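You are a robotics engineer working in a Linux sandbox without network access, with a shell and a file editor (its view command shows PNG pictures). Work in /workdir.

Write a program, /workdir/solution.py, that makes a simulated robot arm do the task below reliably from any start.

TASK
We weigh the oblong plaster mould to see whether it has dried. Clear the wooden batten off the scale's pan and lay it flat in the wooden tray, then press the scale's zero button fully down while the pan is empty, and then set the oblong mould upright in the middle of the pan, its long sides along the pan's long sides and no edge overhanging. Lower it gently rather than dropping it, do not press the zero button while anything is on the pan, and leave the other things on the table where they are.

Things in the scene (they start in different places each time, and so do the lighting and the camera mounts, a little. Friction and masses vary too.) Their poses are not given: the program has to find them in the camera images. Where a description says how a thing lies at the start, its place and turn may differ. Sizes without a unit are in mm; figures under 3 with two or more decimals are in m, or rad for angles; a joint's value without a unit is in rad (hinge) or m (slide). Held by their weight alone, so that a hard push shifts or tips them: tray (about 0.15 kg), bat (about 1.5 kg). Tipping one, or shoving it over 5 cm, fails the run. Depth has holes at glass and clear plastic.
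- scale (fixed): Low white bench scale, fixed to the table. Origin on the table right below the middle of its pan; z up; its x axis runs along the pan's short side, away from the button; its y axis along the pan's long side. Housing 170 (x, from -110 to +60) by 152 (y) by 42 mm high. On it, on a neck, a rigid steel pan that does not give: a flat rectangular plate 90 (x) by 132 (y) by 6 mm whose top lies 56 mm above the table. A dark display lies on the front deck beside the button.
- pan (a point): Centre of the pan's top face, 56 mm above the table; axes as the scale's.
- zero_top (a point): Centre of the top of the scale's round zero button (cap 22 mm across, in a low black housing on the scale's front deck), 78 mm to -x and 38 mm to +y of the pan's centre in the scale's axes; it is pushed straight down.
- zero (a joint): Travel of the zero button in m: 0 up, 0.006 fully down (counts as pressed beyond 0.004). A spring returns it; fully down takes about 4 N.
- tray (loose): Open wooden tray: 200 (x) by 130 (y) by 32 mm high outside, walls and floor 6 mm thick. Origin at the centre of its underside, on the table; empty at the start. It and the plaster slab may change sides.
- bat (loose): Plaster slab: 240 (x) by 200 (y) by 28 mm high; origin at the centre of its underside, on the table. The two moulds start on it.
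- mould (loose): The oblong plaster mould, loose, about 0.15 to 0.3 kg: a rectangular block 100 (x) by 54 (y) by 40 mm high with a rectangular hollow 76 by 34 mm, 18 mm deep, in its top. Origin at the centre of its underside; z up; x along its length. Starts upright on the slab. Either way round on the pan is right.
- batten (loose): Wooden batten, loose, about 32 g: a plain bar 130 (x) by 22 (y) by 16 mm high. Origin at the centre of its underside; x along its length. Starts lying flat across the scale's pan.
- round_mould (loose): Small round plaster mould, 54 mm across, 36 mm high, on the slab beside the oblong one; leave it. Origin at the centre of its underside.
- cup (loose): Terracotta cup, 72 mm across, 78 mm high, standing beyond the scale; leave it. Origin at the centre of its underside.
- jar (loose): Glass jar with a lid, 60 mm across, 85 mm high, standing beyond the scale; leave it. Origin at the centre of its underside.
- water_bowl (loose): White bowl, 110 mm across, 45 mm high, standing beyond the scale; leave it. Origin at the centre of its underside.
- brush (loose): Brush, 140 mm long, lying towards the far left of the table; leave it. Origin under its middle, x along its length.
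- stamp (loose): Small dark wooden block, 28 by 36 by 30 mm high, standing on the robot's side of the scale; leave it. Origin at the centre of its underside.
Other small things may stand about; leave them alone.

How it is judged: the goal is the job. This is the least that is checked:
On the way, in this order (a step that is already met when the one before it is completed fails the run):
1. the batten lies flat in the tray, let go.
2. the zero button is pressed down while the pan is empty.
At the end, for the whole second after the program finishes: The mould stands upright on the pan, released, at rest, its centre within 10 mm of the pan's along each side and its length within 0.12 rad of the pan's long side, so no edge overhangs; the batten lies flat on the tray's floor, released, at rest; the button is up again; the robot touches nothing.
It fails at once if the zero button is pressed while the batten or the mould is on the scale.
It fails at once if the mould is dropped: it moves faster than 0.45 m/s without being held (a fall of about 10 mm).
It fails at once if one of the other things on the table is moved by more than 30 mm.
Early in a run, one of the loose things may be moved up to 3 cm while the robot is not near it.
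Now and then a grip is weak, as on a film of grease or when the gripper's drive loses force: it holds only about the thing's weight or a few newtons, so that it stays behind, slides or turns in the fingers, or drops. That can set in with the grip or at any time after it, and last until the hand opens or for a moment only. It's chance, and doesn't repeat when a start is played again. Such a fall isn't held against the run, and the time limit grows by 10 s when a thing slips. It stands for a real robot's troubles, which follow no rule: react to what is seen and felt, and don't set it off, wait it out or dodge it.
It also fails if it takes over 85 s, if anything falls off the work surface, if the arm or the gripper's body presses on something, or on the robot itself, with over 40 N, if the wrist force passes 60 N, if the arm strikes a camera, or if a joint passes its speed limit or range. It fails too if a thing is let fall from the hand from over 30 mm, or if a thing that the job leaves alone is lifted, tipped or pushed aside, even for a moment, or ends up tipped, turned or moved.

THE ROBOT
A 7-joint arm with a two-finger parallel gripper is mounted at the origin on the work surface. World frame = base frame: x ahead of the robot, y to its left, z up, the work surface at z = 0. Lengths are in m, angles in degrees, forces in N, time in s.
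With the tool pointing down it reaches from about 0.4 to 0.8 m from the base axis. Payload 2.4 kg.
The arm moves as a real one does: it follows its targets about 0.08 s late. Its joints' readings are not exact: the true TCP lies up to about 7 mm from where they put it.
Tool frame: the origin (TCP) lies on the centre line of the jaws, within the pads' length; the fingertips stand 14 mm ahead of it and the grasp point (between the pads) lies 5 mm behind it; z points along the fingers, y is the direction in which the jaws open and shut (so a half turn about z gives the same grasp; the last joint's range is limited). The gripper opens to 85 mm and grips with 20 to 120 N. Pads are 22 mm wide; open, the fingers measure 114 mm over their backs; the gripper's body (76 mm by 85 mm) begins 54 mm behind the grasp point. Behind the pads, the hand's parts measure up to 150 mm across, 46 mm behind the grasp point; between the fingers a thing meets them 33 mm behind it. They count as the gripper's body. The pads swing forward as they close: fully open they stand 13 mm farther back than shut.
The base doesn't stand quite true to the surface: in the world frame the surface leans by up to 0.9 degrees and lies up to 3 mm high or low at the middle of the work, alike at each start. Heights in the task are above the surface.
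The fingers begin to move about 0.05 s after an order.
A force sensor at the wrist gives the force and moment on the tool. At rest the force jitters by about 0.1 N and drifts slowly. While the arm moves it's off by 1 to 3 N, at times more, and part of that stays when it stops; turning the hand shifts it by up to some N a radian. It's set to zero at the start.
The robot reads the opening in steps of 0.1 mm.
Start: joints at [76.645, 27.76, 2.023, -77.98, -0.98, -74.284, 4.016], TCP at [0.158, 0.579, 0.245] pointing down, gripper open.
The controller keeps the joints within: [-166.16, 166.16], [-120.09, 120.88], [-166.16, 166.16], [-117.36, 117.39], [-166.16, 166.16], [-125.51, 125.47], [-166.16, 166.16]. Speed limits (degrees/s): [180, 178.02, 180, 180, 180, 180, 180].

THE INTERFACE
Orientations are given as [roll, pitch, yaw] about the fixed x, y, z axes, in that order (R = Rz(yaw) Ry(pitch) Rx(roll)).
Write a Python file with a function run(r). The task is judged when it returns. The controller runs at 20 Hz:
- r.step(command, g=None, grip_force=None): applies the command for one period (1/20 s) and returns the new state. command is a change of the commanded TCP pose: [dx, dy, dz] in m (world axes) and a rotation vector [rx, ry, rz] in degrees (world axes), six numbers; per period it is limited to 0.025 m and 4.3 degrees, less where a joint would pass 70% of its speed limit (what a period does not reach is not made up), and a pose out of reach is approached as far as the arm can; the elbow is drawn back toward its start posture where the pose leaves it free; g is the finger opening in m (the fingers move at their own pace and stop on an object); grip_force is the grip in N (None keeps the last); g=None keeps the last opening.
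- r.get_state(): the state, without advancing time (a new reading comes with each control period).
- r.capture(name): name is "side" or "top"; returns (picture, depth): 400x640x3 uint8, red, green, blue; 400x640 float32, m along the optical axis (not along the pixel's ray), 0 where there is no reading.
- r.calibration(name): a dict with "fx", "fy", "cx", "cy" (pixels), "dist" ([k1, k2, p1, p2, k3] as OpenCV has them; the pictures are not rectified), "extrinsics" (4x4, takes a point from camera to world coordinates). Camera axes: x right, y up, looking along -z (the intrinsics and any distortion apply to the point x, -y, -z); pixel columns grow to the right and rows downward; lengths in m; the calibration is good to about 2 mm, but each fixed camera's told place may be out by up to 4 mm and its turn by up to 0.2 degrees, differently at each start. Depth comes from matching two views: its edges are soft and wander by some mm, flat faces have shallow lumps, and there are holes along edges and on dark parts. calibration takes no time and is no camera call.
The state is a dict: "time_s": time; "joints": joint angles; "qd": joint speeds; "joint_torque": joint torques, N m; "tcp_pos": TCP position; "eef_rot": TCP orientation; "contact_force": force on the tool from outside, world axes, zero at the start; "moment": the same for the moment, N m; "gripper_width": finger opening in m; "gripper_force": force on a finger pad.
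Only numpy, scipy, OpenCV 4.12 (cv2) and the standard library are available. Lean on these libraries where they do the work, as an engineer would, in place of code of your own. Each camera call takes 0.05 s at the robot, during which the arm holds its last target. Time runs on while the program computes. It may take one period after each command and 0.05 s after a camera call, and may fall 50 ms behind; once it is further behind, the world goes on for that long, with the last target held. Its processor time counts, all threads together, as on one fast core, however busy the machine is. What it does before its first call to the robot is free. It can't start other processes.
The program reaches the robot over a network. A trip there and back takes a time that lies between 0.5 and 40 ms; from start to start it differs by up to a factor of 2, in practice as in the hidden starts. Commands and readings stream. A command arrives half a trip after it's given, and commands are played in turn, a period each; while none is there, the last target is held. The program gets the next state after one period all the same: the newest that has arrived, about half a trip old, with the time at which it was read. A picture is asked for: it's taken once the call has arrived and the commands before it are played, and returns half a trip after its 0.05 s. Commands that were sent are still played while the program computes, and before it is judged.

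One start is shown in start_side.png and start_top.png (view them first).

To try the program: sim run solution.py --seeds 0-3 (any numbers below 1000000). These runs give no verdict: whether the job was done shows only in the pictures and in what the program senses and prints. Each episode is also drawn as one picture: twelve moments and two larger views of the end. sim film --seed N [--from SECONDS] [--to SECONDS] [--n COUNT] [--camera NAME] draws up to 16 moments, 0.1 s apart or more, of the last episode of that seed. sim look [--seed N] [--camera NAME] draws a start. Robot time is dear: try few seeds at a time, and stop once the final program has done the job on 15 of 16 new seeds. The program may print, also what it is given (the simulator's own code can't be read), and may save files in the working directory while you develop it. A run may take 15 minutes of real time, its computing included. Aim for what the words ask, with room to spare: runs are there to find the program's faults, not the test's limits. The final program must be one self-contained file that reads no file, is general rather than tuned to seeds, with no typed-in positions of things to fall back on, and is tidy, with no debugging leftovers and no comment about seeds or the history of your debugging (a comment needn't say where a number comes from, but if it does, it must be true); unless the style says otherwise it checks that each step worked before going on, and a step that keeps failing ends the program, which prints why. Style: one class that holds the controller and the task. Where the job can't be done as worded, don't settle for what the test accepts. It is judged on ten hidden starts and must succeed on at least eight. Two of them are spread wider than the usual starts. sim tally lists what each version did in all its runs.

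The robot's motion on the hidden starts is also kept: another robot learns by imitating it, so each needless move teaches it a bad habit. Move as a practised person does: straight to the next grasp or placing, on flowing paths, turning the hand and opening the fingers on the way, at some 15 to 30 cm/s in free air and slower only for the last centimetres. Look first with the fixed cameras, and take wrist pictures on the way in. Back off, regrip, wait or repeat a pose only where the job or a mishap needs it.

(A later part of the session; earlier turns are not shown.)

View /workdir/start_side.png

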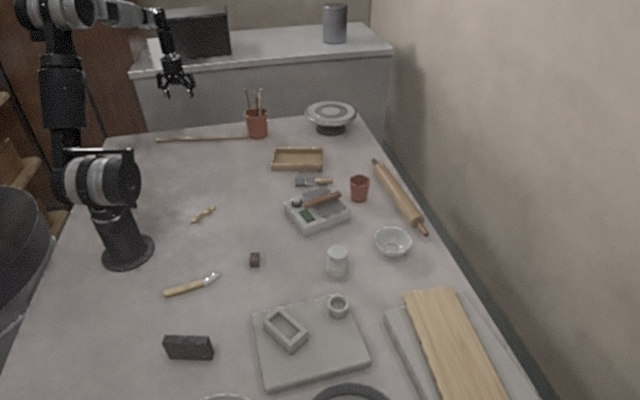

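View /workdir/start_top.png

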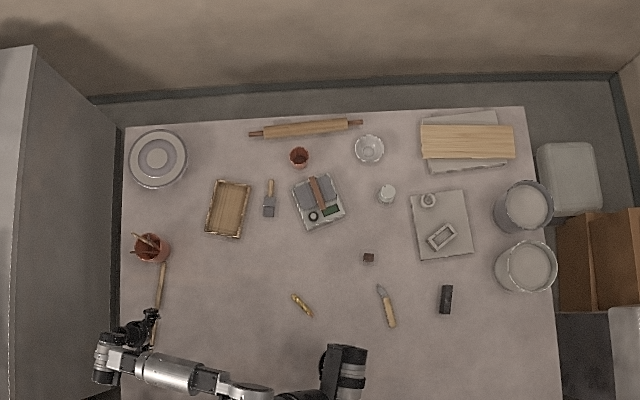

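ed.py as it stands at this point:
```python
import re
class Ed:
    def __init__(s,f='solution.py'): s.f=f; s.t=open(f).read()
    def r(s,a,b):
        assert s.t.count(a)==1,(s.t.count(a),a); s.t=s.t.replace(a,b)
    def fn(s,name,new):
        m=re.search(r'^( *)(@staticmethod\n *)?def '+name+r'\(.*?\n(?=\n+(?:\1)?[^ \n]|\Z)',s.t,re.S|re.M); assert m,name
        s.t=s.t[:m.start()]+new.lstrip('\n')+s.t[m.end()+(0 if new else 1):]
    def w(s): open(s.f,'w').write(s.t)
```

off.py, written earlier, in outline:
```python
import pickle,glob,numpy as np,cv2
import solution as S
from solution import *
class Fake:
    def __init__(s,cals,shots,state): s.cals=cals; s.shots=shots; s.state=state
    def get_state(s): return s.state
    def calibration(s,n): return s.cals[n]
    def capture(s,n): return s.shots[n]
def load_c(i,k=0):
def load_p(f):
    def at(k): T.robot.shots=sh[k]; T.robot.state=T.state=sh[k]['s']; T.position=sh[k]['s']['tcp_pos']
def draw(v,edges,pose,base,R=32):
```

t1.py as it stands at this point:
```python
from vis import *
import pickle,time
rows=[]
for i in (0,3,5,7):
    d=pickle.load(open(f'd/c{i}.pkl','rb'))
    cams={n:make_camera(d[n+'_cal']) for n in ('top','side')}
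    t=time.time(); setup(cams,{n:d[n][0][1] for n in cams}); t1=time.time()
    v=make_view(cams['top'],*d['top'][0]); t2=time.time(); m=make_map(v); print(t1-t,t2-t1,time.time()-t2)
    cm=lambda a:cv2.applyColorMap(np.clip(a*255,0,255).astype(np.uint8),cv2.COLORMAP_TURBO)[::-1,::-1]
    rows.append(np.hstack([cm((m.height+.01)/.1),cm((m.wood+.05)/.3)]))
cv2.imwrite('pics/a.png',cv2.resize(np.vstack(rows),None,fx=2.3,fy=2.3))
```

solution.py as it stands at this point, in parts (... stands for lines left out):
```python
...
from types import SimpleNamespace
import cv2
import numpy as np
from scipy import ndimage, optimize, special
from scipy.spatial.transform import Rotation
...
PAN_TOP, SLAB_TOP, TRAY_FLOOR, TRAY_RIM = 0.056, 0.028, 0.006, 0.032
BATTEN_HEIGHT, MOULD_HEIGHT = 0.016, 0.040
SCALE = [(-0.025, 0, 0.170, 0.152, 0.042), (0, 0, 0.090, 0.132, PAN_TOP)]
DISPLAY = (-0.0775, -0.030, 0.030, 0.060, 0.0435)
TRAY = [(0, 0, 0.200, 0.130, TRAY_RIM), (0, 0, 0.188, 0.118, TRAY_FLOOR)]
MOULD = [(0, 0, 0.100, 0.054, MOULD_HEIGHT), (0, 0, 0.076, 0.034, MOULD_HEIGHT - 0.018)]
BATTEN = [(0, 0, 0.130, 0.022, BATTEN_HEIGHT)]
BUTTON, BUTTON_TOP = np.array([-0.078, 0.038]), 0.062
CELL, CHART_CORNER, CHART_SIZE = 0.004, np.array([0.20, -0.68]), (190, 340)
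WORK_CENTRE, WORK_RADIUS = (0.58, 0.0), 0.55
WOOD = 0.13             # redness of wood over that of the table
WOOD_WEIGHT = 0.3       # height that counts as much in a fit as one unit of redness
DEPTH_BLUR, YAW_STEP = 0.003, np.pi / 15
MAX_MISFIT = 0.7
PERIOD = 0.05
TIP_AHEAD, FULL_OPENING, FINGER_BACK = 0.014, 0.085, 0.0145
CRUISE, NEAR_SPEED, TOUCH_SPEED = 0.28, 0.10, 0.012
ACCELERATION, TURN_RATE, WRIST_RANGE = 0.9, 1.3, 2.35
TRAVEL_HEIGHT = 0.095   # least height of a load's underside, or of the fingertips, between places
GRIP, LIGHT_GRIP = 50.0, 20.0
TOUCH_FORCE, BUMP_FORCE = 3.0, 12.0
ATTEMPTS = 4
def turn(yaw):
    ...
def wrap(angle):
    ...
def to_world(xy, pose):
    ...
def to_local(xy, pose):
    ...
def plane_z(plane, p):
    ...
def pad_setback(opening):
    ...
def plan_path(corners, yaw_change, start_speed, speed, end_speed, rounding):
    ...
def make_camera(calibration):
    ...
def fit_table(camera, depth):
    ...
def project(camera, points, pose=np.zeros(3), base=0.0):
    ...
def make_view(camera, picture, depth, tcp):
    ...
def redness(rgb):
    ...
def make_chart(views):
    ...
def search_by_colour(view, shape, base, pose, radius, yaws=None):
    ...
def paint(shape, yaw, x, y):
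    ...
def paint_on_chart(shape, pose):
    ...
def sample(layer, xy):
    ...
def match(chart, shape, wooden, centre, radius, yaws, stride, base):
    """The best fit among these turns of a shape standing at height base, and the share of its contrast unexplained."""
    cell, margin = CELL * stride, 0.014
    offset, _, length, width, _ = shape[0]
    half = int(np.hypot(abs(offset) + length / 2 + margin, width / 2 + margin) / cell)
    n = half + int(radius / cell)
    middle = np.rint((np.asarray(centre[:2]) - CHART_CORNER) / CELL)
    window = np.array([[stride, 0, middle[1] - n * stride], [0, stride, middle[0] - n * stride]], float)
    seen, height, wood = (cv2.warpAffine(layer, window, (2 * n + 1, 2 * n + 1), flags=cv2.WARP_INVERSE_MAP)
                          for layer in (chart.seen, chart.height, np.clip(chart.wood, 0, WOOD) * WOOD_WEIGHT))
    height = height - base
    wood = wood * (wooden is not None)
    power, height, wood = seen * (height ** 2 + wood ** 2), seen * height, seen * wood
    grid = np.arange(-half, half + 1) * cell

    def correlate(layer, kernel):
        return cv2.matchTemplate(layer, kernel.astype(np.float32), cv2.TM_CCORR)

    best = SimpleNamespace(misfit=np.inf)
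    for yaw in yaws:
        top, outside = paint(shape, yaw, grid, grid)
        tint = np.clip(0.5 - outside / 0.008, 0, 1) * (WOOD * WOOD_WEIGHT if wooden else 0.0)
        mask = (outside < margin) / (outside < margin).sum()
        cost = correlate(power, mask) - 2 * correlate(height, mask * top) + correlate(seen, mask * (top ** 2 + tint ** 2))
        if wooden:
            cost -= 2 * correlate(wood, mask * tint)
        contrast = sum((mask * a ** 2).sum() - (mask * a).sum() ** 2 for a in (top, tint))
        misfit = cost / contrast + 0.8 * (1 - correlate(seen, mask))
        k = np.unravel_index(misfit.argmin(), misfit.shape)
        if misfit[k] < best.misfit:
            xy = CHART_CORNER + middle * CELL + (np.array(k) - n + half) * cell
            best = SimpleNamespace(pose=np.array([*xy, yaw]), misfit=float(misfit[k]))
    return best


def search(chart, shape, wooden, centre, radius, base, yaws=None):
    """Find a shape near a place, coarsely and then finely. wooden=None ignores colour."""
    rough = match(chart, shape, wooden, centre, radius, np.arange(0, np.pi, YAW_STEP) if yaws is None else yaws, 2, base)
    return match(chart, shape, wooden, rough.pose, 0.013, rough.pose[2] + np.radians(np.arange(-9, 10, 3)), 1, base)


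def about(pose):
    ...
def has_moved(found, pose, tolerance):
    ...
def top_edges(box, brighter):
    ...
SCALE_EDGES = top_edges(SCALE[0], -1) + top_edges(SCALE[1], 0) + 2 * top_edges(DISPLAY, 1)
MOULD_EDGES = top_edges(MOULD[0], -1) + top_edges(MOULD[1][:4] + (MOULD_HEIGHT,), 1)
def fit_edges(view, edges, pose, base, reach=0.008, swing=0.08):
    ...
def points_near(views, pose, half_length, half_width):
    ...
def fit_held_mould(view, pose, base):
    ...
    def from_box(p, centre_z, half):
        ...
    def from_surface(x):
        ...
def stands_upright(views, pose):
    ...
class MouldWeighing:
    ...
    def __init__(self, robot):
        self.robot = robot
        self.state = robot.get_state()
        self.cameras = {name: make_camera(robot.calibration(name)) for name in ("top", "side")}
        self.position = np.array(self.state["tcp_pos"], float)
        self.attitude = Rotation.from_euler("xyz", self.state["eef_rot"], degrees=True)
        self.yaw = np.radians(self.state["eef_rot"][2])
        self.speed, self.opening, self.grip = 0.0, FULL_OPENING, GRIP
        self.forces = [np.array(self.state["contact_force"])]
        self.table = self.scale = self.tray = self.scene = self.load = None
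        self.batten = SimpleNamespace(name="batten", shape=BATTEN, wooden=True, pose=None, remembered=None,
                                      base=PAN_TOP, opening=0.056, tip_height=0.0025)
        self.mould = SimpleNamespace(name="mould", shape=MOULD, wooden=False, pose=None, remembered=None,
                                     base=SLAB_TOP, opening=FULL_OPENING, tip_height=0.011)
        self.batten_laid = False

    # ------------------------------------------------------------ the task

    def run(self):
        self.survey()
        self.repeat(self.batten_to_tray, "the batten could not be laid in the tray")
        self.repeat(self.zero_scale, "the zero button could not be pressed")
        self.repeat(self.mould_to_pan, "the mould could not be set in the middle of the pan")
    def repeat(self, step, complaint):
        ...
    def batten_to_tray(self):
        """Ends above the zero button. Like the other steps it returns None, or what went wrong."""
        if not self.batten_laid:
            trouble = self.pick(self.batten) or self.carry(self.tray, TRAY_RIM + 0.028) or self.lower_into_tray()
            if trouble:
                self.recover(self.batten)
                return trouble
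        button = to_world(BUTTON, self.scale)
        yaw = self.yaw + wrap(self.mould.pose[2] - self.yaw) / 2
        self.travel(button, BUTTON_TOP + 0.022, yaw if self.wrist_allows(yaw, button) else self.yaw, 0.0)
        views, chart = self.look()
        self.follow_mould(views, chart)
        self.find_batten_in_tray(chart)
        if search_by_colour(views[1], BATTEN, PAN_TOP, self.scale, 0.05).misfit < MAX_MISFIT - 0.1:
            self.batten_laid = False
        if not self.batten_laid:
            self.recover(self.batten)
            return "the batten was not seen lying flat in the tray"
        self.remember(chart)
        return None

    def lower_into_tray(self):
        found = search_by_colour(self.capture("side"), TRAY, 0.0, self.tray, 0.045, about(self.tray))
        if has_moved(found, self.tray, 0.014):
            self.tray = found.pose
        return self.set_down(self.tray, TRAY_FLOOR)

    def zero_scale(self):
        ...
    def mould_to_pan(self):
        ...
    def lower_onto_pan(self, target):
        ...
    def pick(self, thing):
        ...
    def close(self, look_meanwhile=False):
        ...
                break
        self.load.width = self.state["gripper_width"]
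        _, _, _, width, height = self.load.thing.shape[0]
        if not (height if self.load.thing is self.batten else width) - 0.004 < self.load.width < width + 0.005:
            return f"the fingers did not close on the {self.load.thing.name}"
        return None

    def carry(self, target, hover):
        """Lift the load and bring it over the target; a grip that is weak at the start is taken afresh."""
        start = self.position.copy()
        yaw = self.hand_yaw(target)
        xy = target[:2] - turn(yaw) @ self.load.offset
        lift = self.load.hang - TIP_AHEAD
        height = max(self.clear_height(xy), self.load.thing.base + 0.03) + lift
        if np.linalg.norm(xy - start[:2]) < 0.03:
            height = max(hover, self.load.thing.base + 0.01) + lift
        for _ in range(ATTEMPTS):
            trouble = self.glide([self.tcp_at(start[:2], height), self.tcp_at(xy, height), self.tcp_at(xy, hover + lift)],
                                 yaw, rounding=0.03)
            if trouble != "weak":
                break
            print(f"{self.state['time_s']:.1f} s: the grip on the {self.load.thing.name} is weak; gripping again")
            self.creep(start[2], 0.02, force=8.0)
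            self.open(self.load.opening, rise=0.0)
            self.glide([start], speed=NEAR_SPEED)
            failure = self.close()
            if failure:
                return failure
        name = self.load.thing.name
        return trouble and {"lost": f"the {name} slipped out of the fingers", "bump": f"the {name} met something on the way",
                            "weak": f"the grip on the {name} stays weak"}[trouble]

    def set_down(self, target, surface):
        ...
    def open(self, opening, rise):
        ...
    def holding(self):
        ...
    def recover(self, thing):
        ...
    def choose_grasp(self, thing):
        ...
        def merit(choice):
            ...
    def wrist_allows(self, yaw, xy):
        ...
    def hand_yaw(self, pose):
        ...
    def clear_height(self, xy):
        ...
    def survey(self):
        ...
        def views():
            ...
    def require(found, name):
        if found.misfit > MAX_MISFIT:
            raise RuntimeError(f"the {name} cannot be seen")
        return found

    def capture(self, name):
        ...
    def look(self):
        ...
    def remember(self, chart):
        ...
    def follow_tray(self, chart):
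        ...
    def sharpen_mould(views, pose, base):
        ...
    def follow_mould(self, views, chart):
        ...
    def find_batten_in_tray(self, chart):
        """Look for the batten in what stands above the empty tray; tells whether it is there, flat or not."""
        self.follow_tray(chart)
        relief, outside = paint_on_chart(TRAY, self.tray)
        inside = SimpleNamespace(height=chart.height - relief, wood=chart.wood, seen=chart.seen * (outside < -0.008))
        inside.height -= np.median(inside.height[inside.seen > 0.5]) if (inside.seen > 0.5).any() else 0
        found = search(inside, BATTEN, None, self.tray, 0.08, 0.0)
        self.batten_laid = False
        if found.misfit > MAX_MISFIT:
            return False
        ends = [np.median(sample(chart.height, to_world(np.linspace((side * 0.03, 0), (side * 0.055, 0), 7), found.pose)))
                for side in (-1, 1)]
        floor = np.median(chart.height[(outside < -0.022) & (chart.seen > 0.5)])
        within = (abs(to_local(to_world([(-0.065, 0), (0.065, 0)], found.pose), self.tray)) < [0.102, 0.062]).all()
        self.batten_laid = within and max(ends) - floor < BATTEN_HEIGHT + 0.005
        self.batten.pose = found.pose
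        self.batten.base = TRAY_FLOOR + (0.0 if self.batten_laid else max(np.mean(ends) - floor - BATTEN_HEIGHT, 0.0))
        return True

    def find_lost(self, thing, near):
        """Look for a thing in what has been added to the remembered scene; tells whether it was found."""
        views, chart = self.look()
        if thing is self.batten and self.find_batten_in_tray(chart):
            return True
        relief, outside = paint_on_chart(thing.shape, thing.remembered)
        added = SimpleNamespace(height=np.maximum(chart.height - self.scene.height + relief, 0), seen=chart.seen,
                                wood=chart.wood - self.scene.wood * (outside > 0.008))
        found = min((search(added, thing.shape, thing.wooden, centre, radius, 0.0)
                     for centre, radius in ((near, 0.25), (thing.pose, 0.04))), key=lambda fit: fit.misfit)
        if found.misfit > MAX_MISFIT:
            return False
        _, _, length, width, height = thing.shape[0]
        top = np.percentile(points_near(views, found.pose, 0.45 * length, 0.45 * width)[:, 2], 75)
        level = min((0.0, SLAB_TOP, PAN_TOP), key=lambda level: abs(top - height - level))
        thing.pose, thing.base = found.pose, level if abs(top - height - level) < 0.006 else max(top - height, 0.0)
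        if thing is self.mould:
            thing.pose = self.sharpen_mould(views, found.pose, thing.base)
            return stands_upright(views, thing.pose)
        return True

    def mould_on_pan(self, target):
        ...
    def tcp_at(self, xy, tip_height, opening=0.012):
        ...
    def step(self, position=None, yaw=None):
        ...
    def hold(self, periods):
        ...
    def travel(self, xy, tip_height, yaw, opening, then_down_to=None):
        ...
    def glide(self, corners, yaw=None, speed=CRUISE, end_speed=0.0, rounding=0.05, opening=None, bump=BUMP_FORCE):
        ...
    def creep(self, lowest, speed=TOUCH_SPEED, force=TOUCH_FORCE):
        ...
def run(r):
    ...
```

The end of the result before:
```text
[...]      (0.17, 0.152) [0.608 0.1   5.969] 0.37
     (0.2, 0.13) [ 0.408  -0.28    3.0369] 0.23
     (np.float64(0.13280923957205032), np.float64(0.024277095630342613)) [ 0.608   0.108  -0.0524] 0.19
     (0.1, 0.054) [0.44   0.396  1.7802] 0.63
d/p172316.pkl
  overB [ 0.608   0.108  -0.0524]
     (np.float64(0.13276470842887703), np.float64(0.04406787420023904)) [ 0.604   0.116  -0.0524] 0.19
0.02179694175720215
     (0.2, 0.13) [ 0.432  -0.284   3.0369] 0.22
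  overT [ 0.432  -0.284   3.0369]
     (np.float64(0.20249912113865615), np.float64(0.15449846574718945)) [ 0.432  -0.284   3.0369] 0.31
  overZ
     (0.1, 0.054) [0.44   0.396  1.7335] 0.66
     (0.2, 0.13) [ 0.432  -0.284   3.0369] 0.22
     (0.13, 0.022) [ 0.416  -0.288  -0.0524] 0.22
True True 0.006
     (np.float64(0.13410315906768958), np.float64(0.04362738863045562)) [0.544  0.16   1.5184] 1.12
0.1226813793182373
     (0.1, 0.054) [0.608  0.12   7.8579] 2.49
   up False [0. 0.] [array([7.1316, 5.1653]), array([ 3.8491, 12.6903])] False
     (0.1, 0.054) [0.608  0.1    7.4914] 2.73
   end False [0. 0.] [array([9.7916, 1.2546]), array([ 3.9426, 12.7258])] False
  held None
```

```bash
cd /workdir; python3 - <<'E'
from ed import Ed
e=Ed()
e.r("wood * (wooden is not None)","wood * wooden")
e.r(" wooden=None ignores colour."," Colour counts only for a wooden thing.")
e.r('''        inside = SimpleNamespace(height=chart.height - relief, wood=chart.wood, seen=chart.seen * (outside < -0.008))
        inside.height -= np.median(inside.height[inside.seen > 0.5]) if (inside.seen > 0.5).any() else 0
        found = search(inside, BATTEN, None, self.tray, 0.08, 0.0)
        self.batten_laid = False
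''','''        self.batten_laid = False
        middle = (outside < -0.022) & (chart.seen > 0.5)
        if middle.sum() < 200:
            return False
        floor = np.percentile(chart.height[middle], 35)
        above = np.clip(chart.height - relief - (floor - TRAY_FLOOR), 0, BATTEN_HEIGHT) * (outside < -0.008)
        found = search(SimpleNamespace(height=np.float32(above), wood=chart.wood, seen=chart.seen), BATTEN, False,
                       self.tray, 0.08, 0.0)
''')
e.r("        floor = np.median(chart.height[(outside < -0.022) & (chart.seen > 0.5)])\n","")
e.r('''        if thing is self.batten and self.find_batten_in_tray(chart):
            return True
''','''        in_tray = thing is self.batten and self.find_batten_in_tray(chart)
        if in_tray and self.batten_laid:
            return True
''')
e.r('''        if found.misfit > MAX_MISFIT:
            return False
        _, _, length''','''        if found.misfit > MAX_MISFIT:
            return in_tray
        _, _, length''')
e.fn("lower_into_tray","")
e.r("self.carry(self.tray, TRAY_RIM + 0.028) or self.lower_into_tray()","self.carry(self.tray, TRAY_RIM + 0.015, NEAR_SPEED)\n                       or self.set_down(self.tray, TRAY_FLOOR))")
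e.r("trouble = self.pick(self.batten) or","trouble = (self.pick(self.batten) or")
e.r("def carry(self, target, hover):","def carry(self, target, hover, end_speed=0.0):")
e.r("yaw, rounding=0.03)","yaw, end_speed=end_speed, rounding=0.03)")
e.w()
E
python3 t6.py | sed 's/np.float64//g' | grep -vE "\(0\.13[0-9]{5}|\(0\.2[0-9]{5}"
cat > t7.py <<'E'
from off import *
rows=[]
for i in (3,4,5):
    T=load_c(i); V,c=T.look(); a,b=[fit_edges(v,MOULD_EDGES,T.mould.pose,SLAB_TOP,.012)[0] for v in V]
    rows.append(np.hstack([draw(v,SCALE_EDGES,T.scale,0,42) for v in V]+[draw(v,MOULD_EDGES,p,SLAB_TOP,26) for v,p in zip(V,(a,b))]))
cv2.imwrite('pics/a.png',np.vstack(rows))
E
python3 t7.py
```

View /workdir/pics/a.png

```text
0
     (0.17, 0.152) [ 0.668  -0.124   5.9167] 0.13
     (0.2, 0.13) [0.456  0.328  2.8798] 0.43
     (0.1, 0.054) [ 0.428  -0.376   2.1991] 0.14
     (0.2, 0.13) [0.456  0.328  2.8798] 0.43
     (0.13, 0.022) [0.5   0.352 0.   ] 1.34
  mould side-top [ 1.05  1.5  -2.  ] empty tray: False
1
     (0.17, 0.152) [0.652  0.064  6.0214] 0.16
     (0.2, 0.13) [0.452  0.352  2.9845] 0.19
     (0.1, 0.054) [ 0.452  -0.276   2.8798] 0.12
     (0.2, 0.13) [0.452  0.352  2.9845] 0.19
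     (0.13, 0.022) [0.472  0.3    3.0369] 0.74
  mould side-top [ 1.5  0.6 14. ] empty tray: False
2
     (0.17, 0.152) [ 0.632 -0.084  0.   ] 0.17
     (0.2, 0.13) [0.412 0.376 0.   ] 0.41
     (0.1, 0.054) [ 0.5    -0.356   2.4086] 0.11
     (0.2, 0.13) [0.412 0.376 0.   ] 0.41
     (0.13, 0.022) [0.396 0.424 0.   ] 1.31
  mould side-top [-0.3   0.45  3.  ] empty tray: False
3
     (0.17, 0.152) [0.608  0.112  0.3142] 0.15
     (0.2, 0.13) [0.536  0.372  0.0524] 0.19
     (0.1, 0.054) [ 0.576  -0.248   2.2515] 0.17
     (0.2, 0.13) [0.536  0.372  0.0524] 0.19
     (0.13, 0.022) [0.516  0.416  0.1047] 1.08
  mould side-top [-2.55  6.9  -6.  ] empty tray: False
4
     (0.17, 0.152) [ 0.656 -0.108  5.969] 0.16
     (0.2, 0.13) [ 0.532   0.392  -0.0524] 0.38
     (0.1, 0.054) [ 0.468  -0.368   1.5708] 0.09
     (0.2, 0.13) [ 0.532   0.392  -0.0524] 0.38
     (0.13, 0.022) [0.452  0.396  1.5708] 0.97
  mould side-top [ 0.   -3.15  1.  ] empty tray: False
5
     (0.17, 0.152) [ 0.524  -0.084   6.0737] 0.15
     (0.2, 0.13) [ 0.468  -0.412   2.9845] 0.26
     (0.1, 0.054) [0.56   0.228  1.2566] 0.11
     (0.2, 0.13) [ 0.468  -0.412   2.9845] 0.26
     (0.13, 0.022) [ 0.496  -0.444   2.4609] 1.48
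  mould side-top [ 0.15  3.9  -2.  ] empty tray: False
6
     (0.17, 0.152) [ 0.604  -0.076   6.0737] 0.13
     (0.2, 0.13) [0.472  0.452  3.0369] 0.4
     (0.1, 0.054) [ 0.444  -0.408  -0.0524] 0.11
     (0.2, 0.13) [0.472  0.452  3.0369] 0.4
     (0.13, 0.022) [0.5    0.448  1.0996] 1.27
  mould side-top [-0.9  2.4 15. ] empty tray: False
7
     (0.17, 0.152) [0.604  0.096  5.9167] 0.14
     (0.2, 0.13) [ 0.408  -0.28    3.0369] 0.22
     (0.1, 0.054) [0.44   0.396  1.7279] 0.1
     (0.2, 0.13) [ 0.408  -0.28    3.0369] 0.22
     (0.13, 0.022) [ 0.412 -0.232  0.   ] 1.46
  mould side-top [ 0.6   2.25 -2.  ] empty tray: False
     (0.17, 0.152) [ 0.672  -0.128   5.9167] 0.14
     (0.2, 0.13) [0.456  0.328  2.8798] 0.43
     (0.1, 0.054) [ 0.428  -0.376   2.1991] 0.16
d/p170905.pkl
  overB [ 0.66   -0.12    2.9322]
0.01925182342529297
     (0.2, 0.13) [0.46   0.308  2.8798] 0.42
  overT [0.46   0.308  2.8798]
  overZ
     (0.1, 0.054) [ 0.428 -0.376  2.182] 0.14
     (0.2, 0.13) [0.46   0.316  2.8798] 0.36
     (0.13, 0.022) [0.464  0.324  2.8798] 0.23
True True 0.006
0.12169194221496582
     (0.1, 0.054) [ 0.668  -0.124   7.5541] 0.35
   up True [ 2.8805 -1.4584] [array([ 3.8463, -4.0865]), array([ 2.8805, -1.4584])] True
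     (0.1, 0.054) [ 0.668  -0.124   7.5541] 0.22
   end True [ 3.4427 -2.881 ] [array([ 3.4563, -4.3676]), array([ 2.7471, -1.8582])] True
  held (array([ 0.6659, -0.1253,  7.5018]), (0.07506092517788927), (-0.03929967995253195))
[0.2973 0.0174] [ 2.333 -1.898] true base 0.07379509720528016
     (0.17, 0.152) [ 0.524  -0.084   6.1261] 0.16
     (0.2, 0.13) [ 0.468  -0.412   2.9845] 0.26
     (0.1, 0.054) [0.56  0.228 1.309] 0.12
d/p172269.pkl
  overB [ 0.516  -0.072   0.0524]
0.020840883255004883
     (0.2, 0.13) [ 0.44   -0.4     2.9845] 0.27
  overT [ 0.44   -0.4     2.9845]
  overZ
     (0.1, 0.054) [0.56   0.228  1.2731] 0.1
     (0.2, 0.13) [ 0.444  -0.4     2.9845] 0.34
     (0.13, 0.022) [ 0.472  -0.416   2.9845] 0.57
True False 0.015527627
0.11596369743347168
     (0.1, 0.054) [ 0.52   -0.072   7.7415] 0.3
   up True [-1.98   0.101] [array([3.3143, 2.401 ]), array([-1.98 ,  0.101])] True
     (0.1, 0.054) [ 0.52   -0.076   7.6891] 0.2
   end True [-1.327   0.4102] [array([-0.8011, -0.3133]), array([-2.0994,  1.3968])] True
  held (array([ 0.5213, -0.0757,  7.6891]), (0.0802439636516853), (-0.02349635892213398))
[-0.1573  3.6503] [-1.5154 -2.6581] true base 0.07914740302065142
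     (0.17, 0.152) [0.608 0.1   5.969] 0.15
     (0.2, 0.13) [ 0.408  -0.28    3.0369] 0.23
     (0.1, 0.054) [0.44   0.396  1.7802] 0.12
d/p172316.pkl
  overB [ 0.608   0.108  -0.0524]
0.0222623348236084
     (0.2, 0.13) [ 0.432  -0.284   3.0369] 0.22
  overT [ 0.432  -0.284   3.0369]
  overZ
     (0.1, 0.054) [0.44   0.396  1.7335] 0.14
     (0.2, 0.13) [ 0.432  -0.284   3.0369] 0.22
     (0.13, 0.022) [ 0.416  -0.288  -0.0524] 0.13
True True 0.006
0.12410545349121094
     (0.1, 0.054) [0.608  0.12   7.8579] 2.49
   up False [0. 0.] [array([7.1316, 5.1653]), array([ 3.8491, 12.6903])] False
     (0.1, 0.054) [0.608  0.1    7.4914] 2.73
   end False [0. 0.] [array([9.7916, 1.2546]), array([ 3.9426, 12.7258])] False
  held None
```

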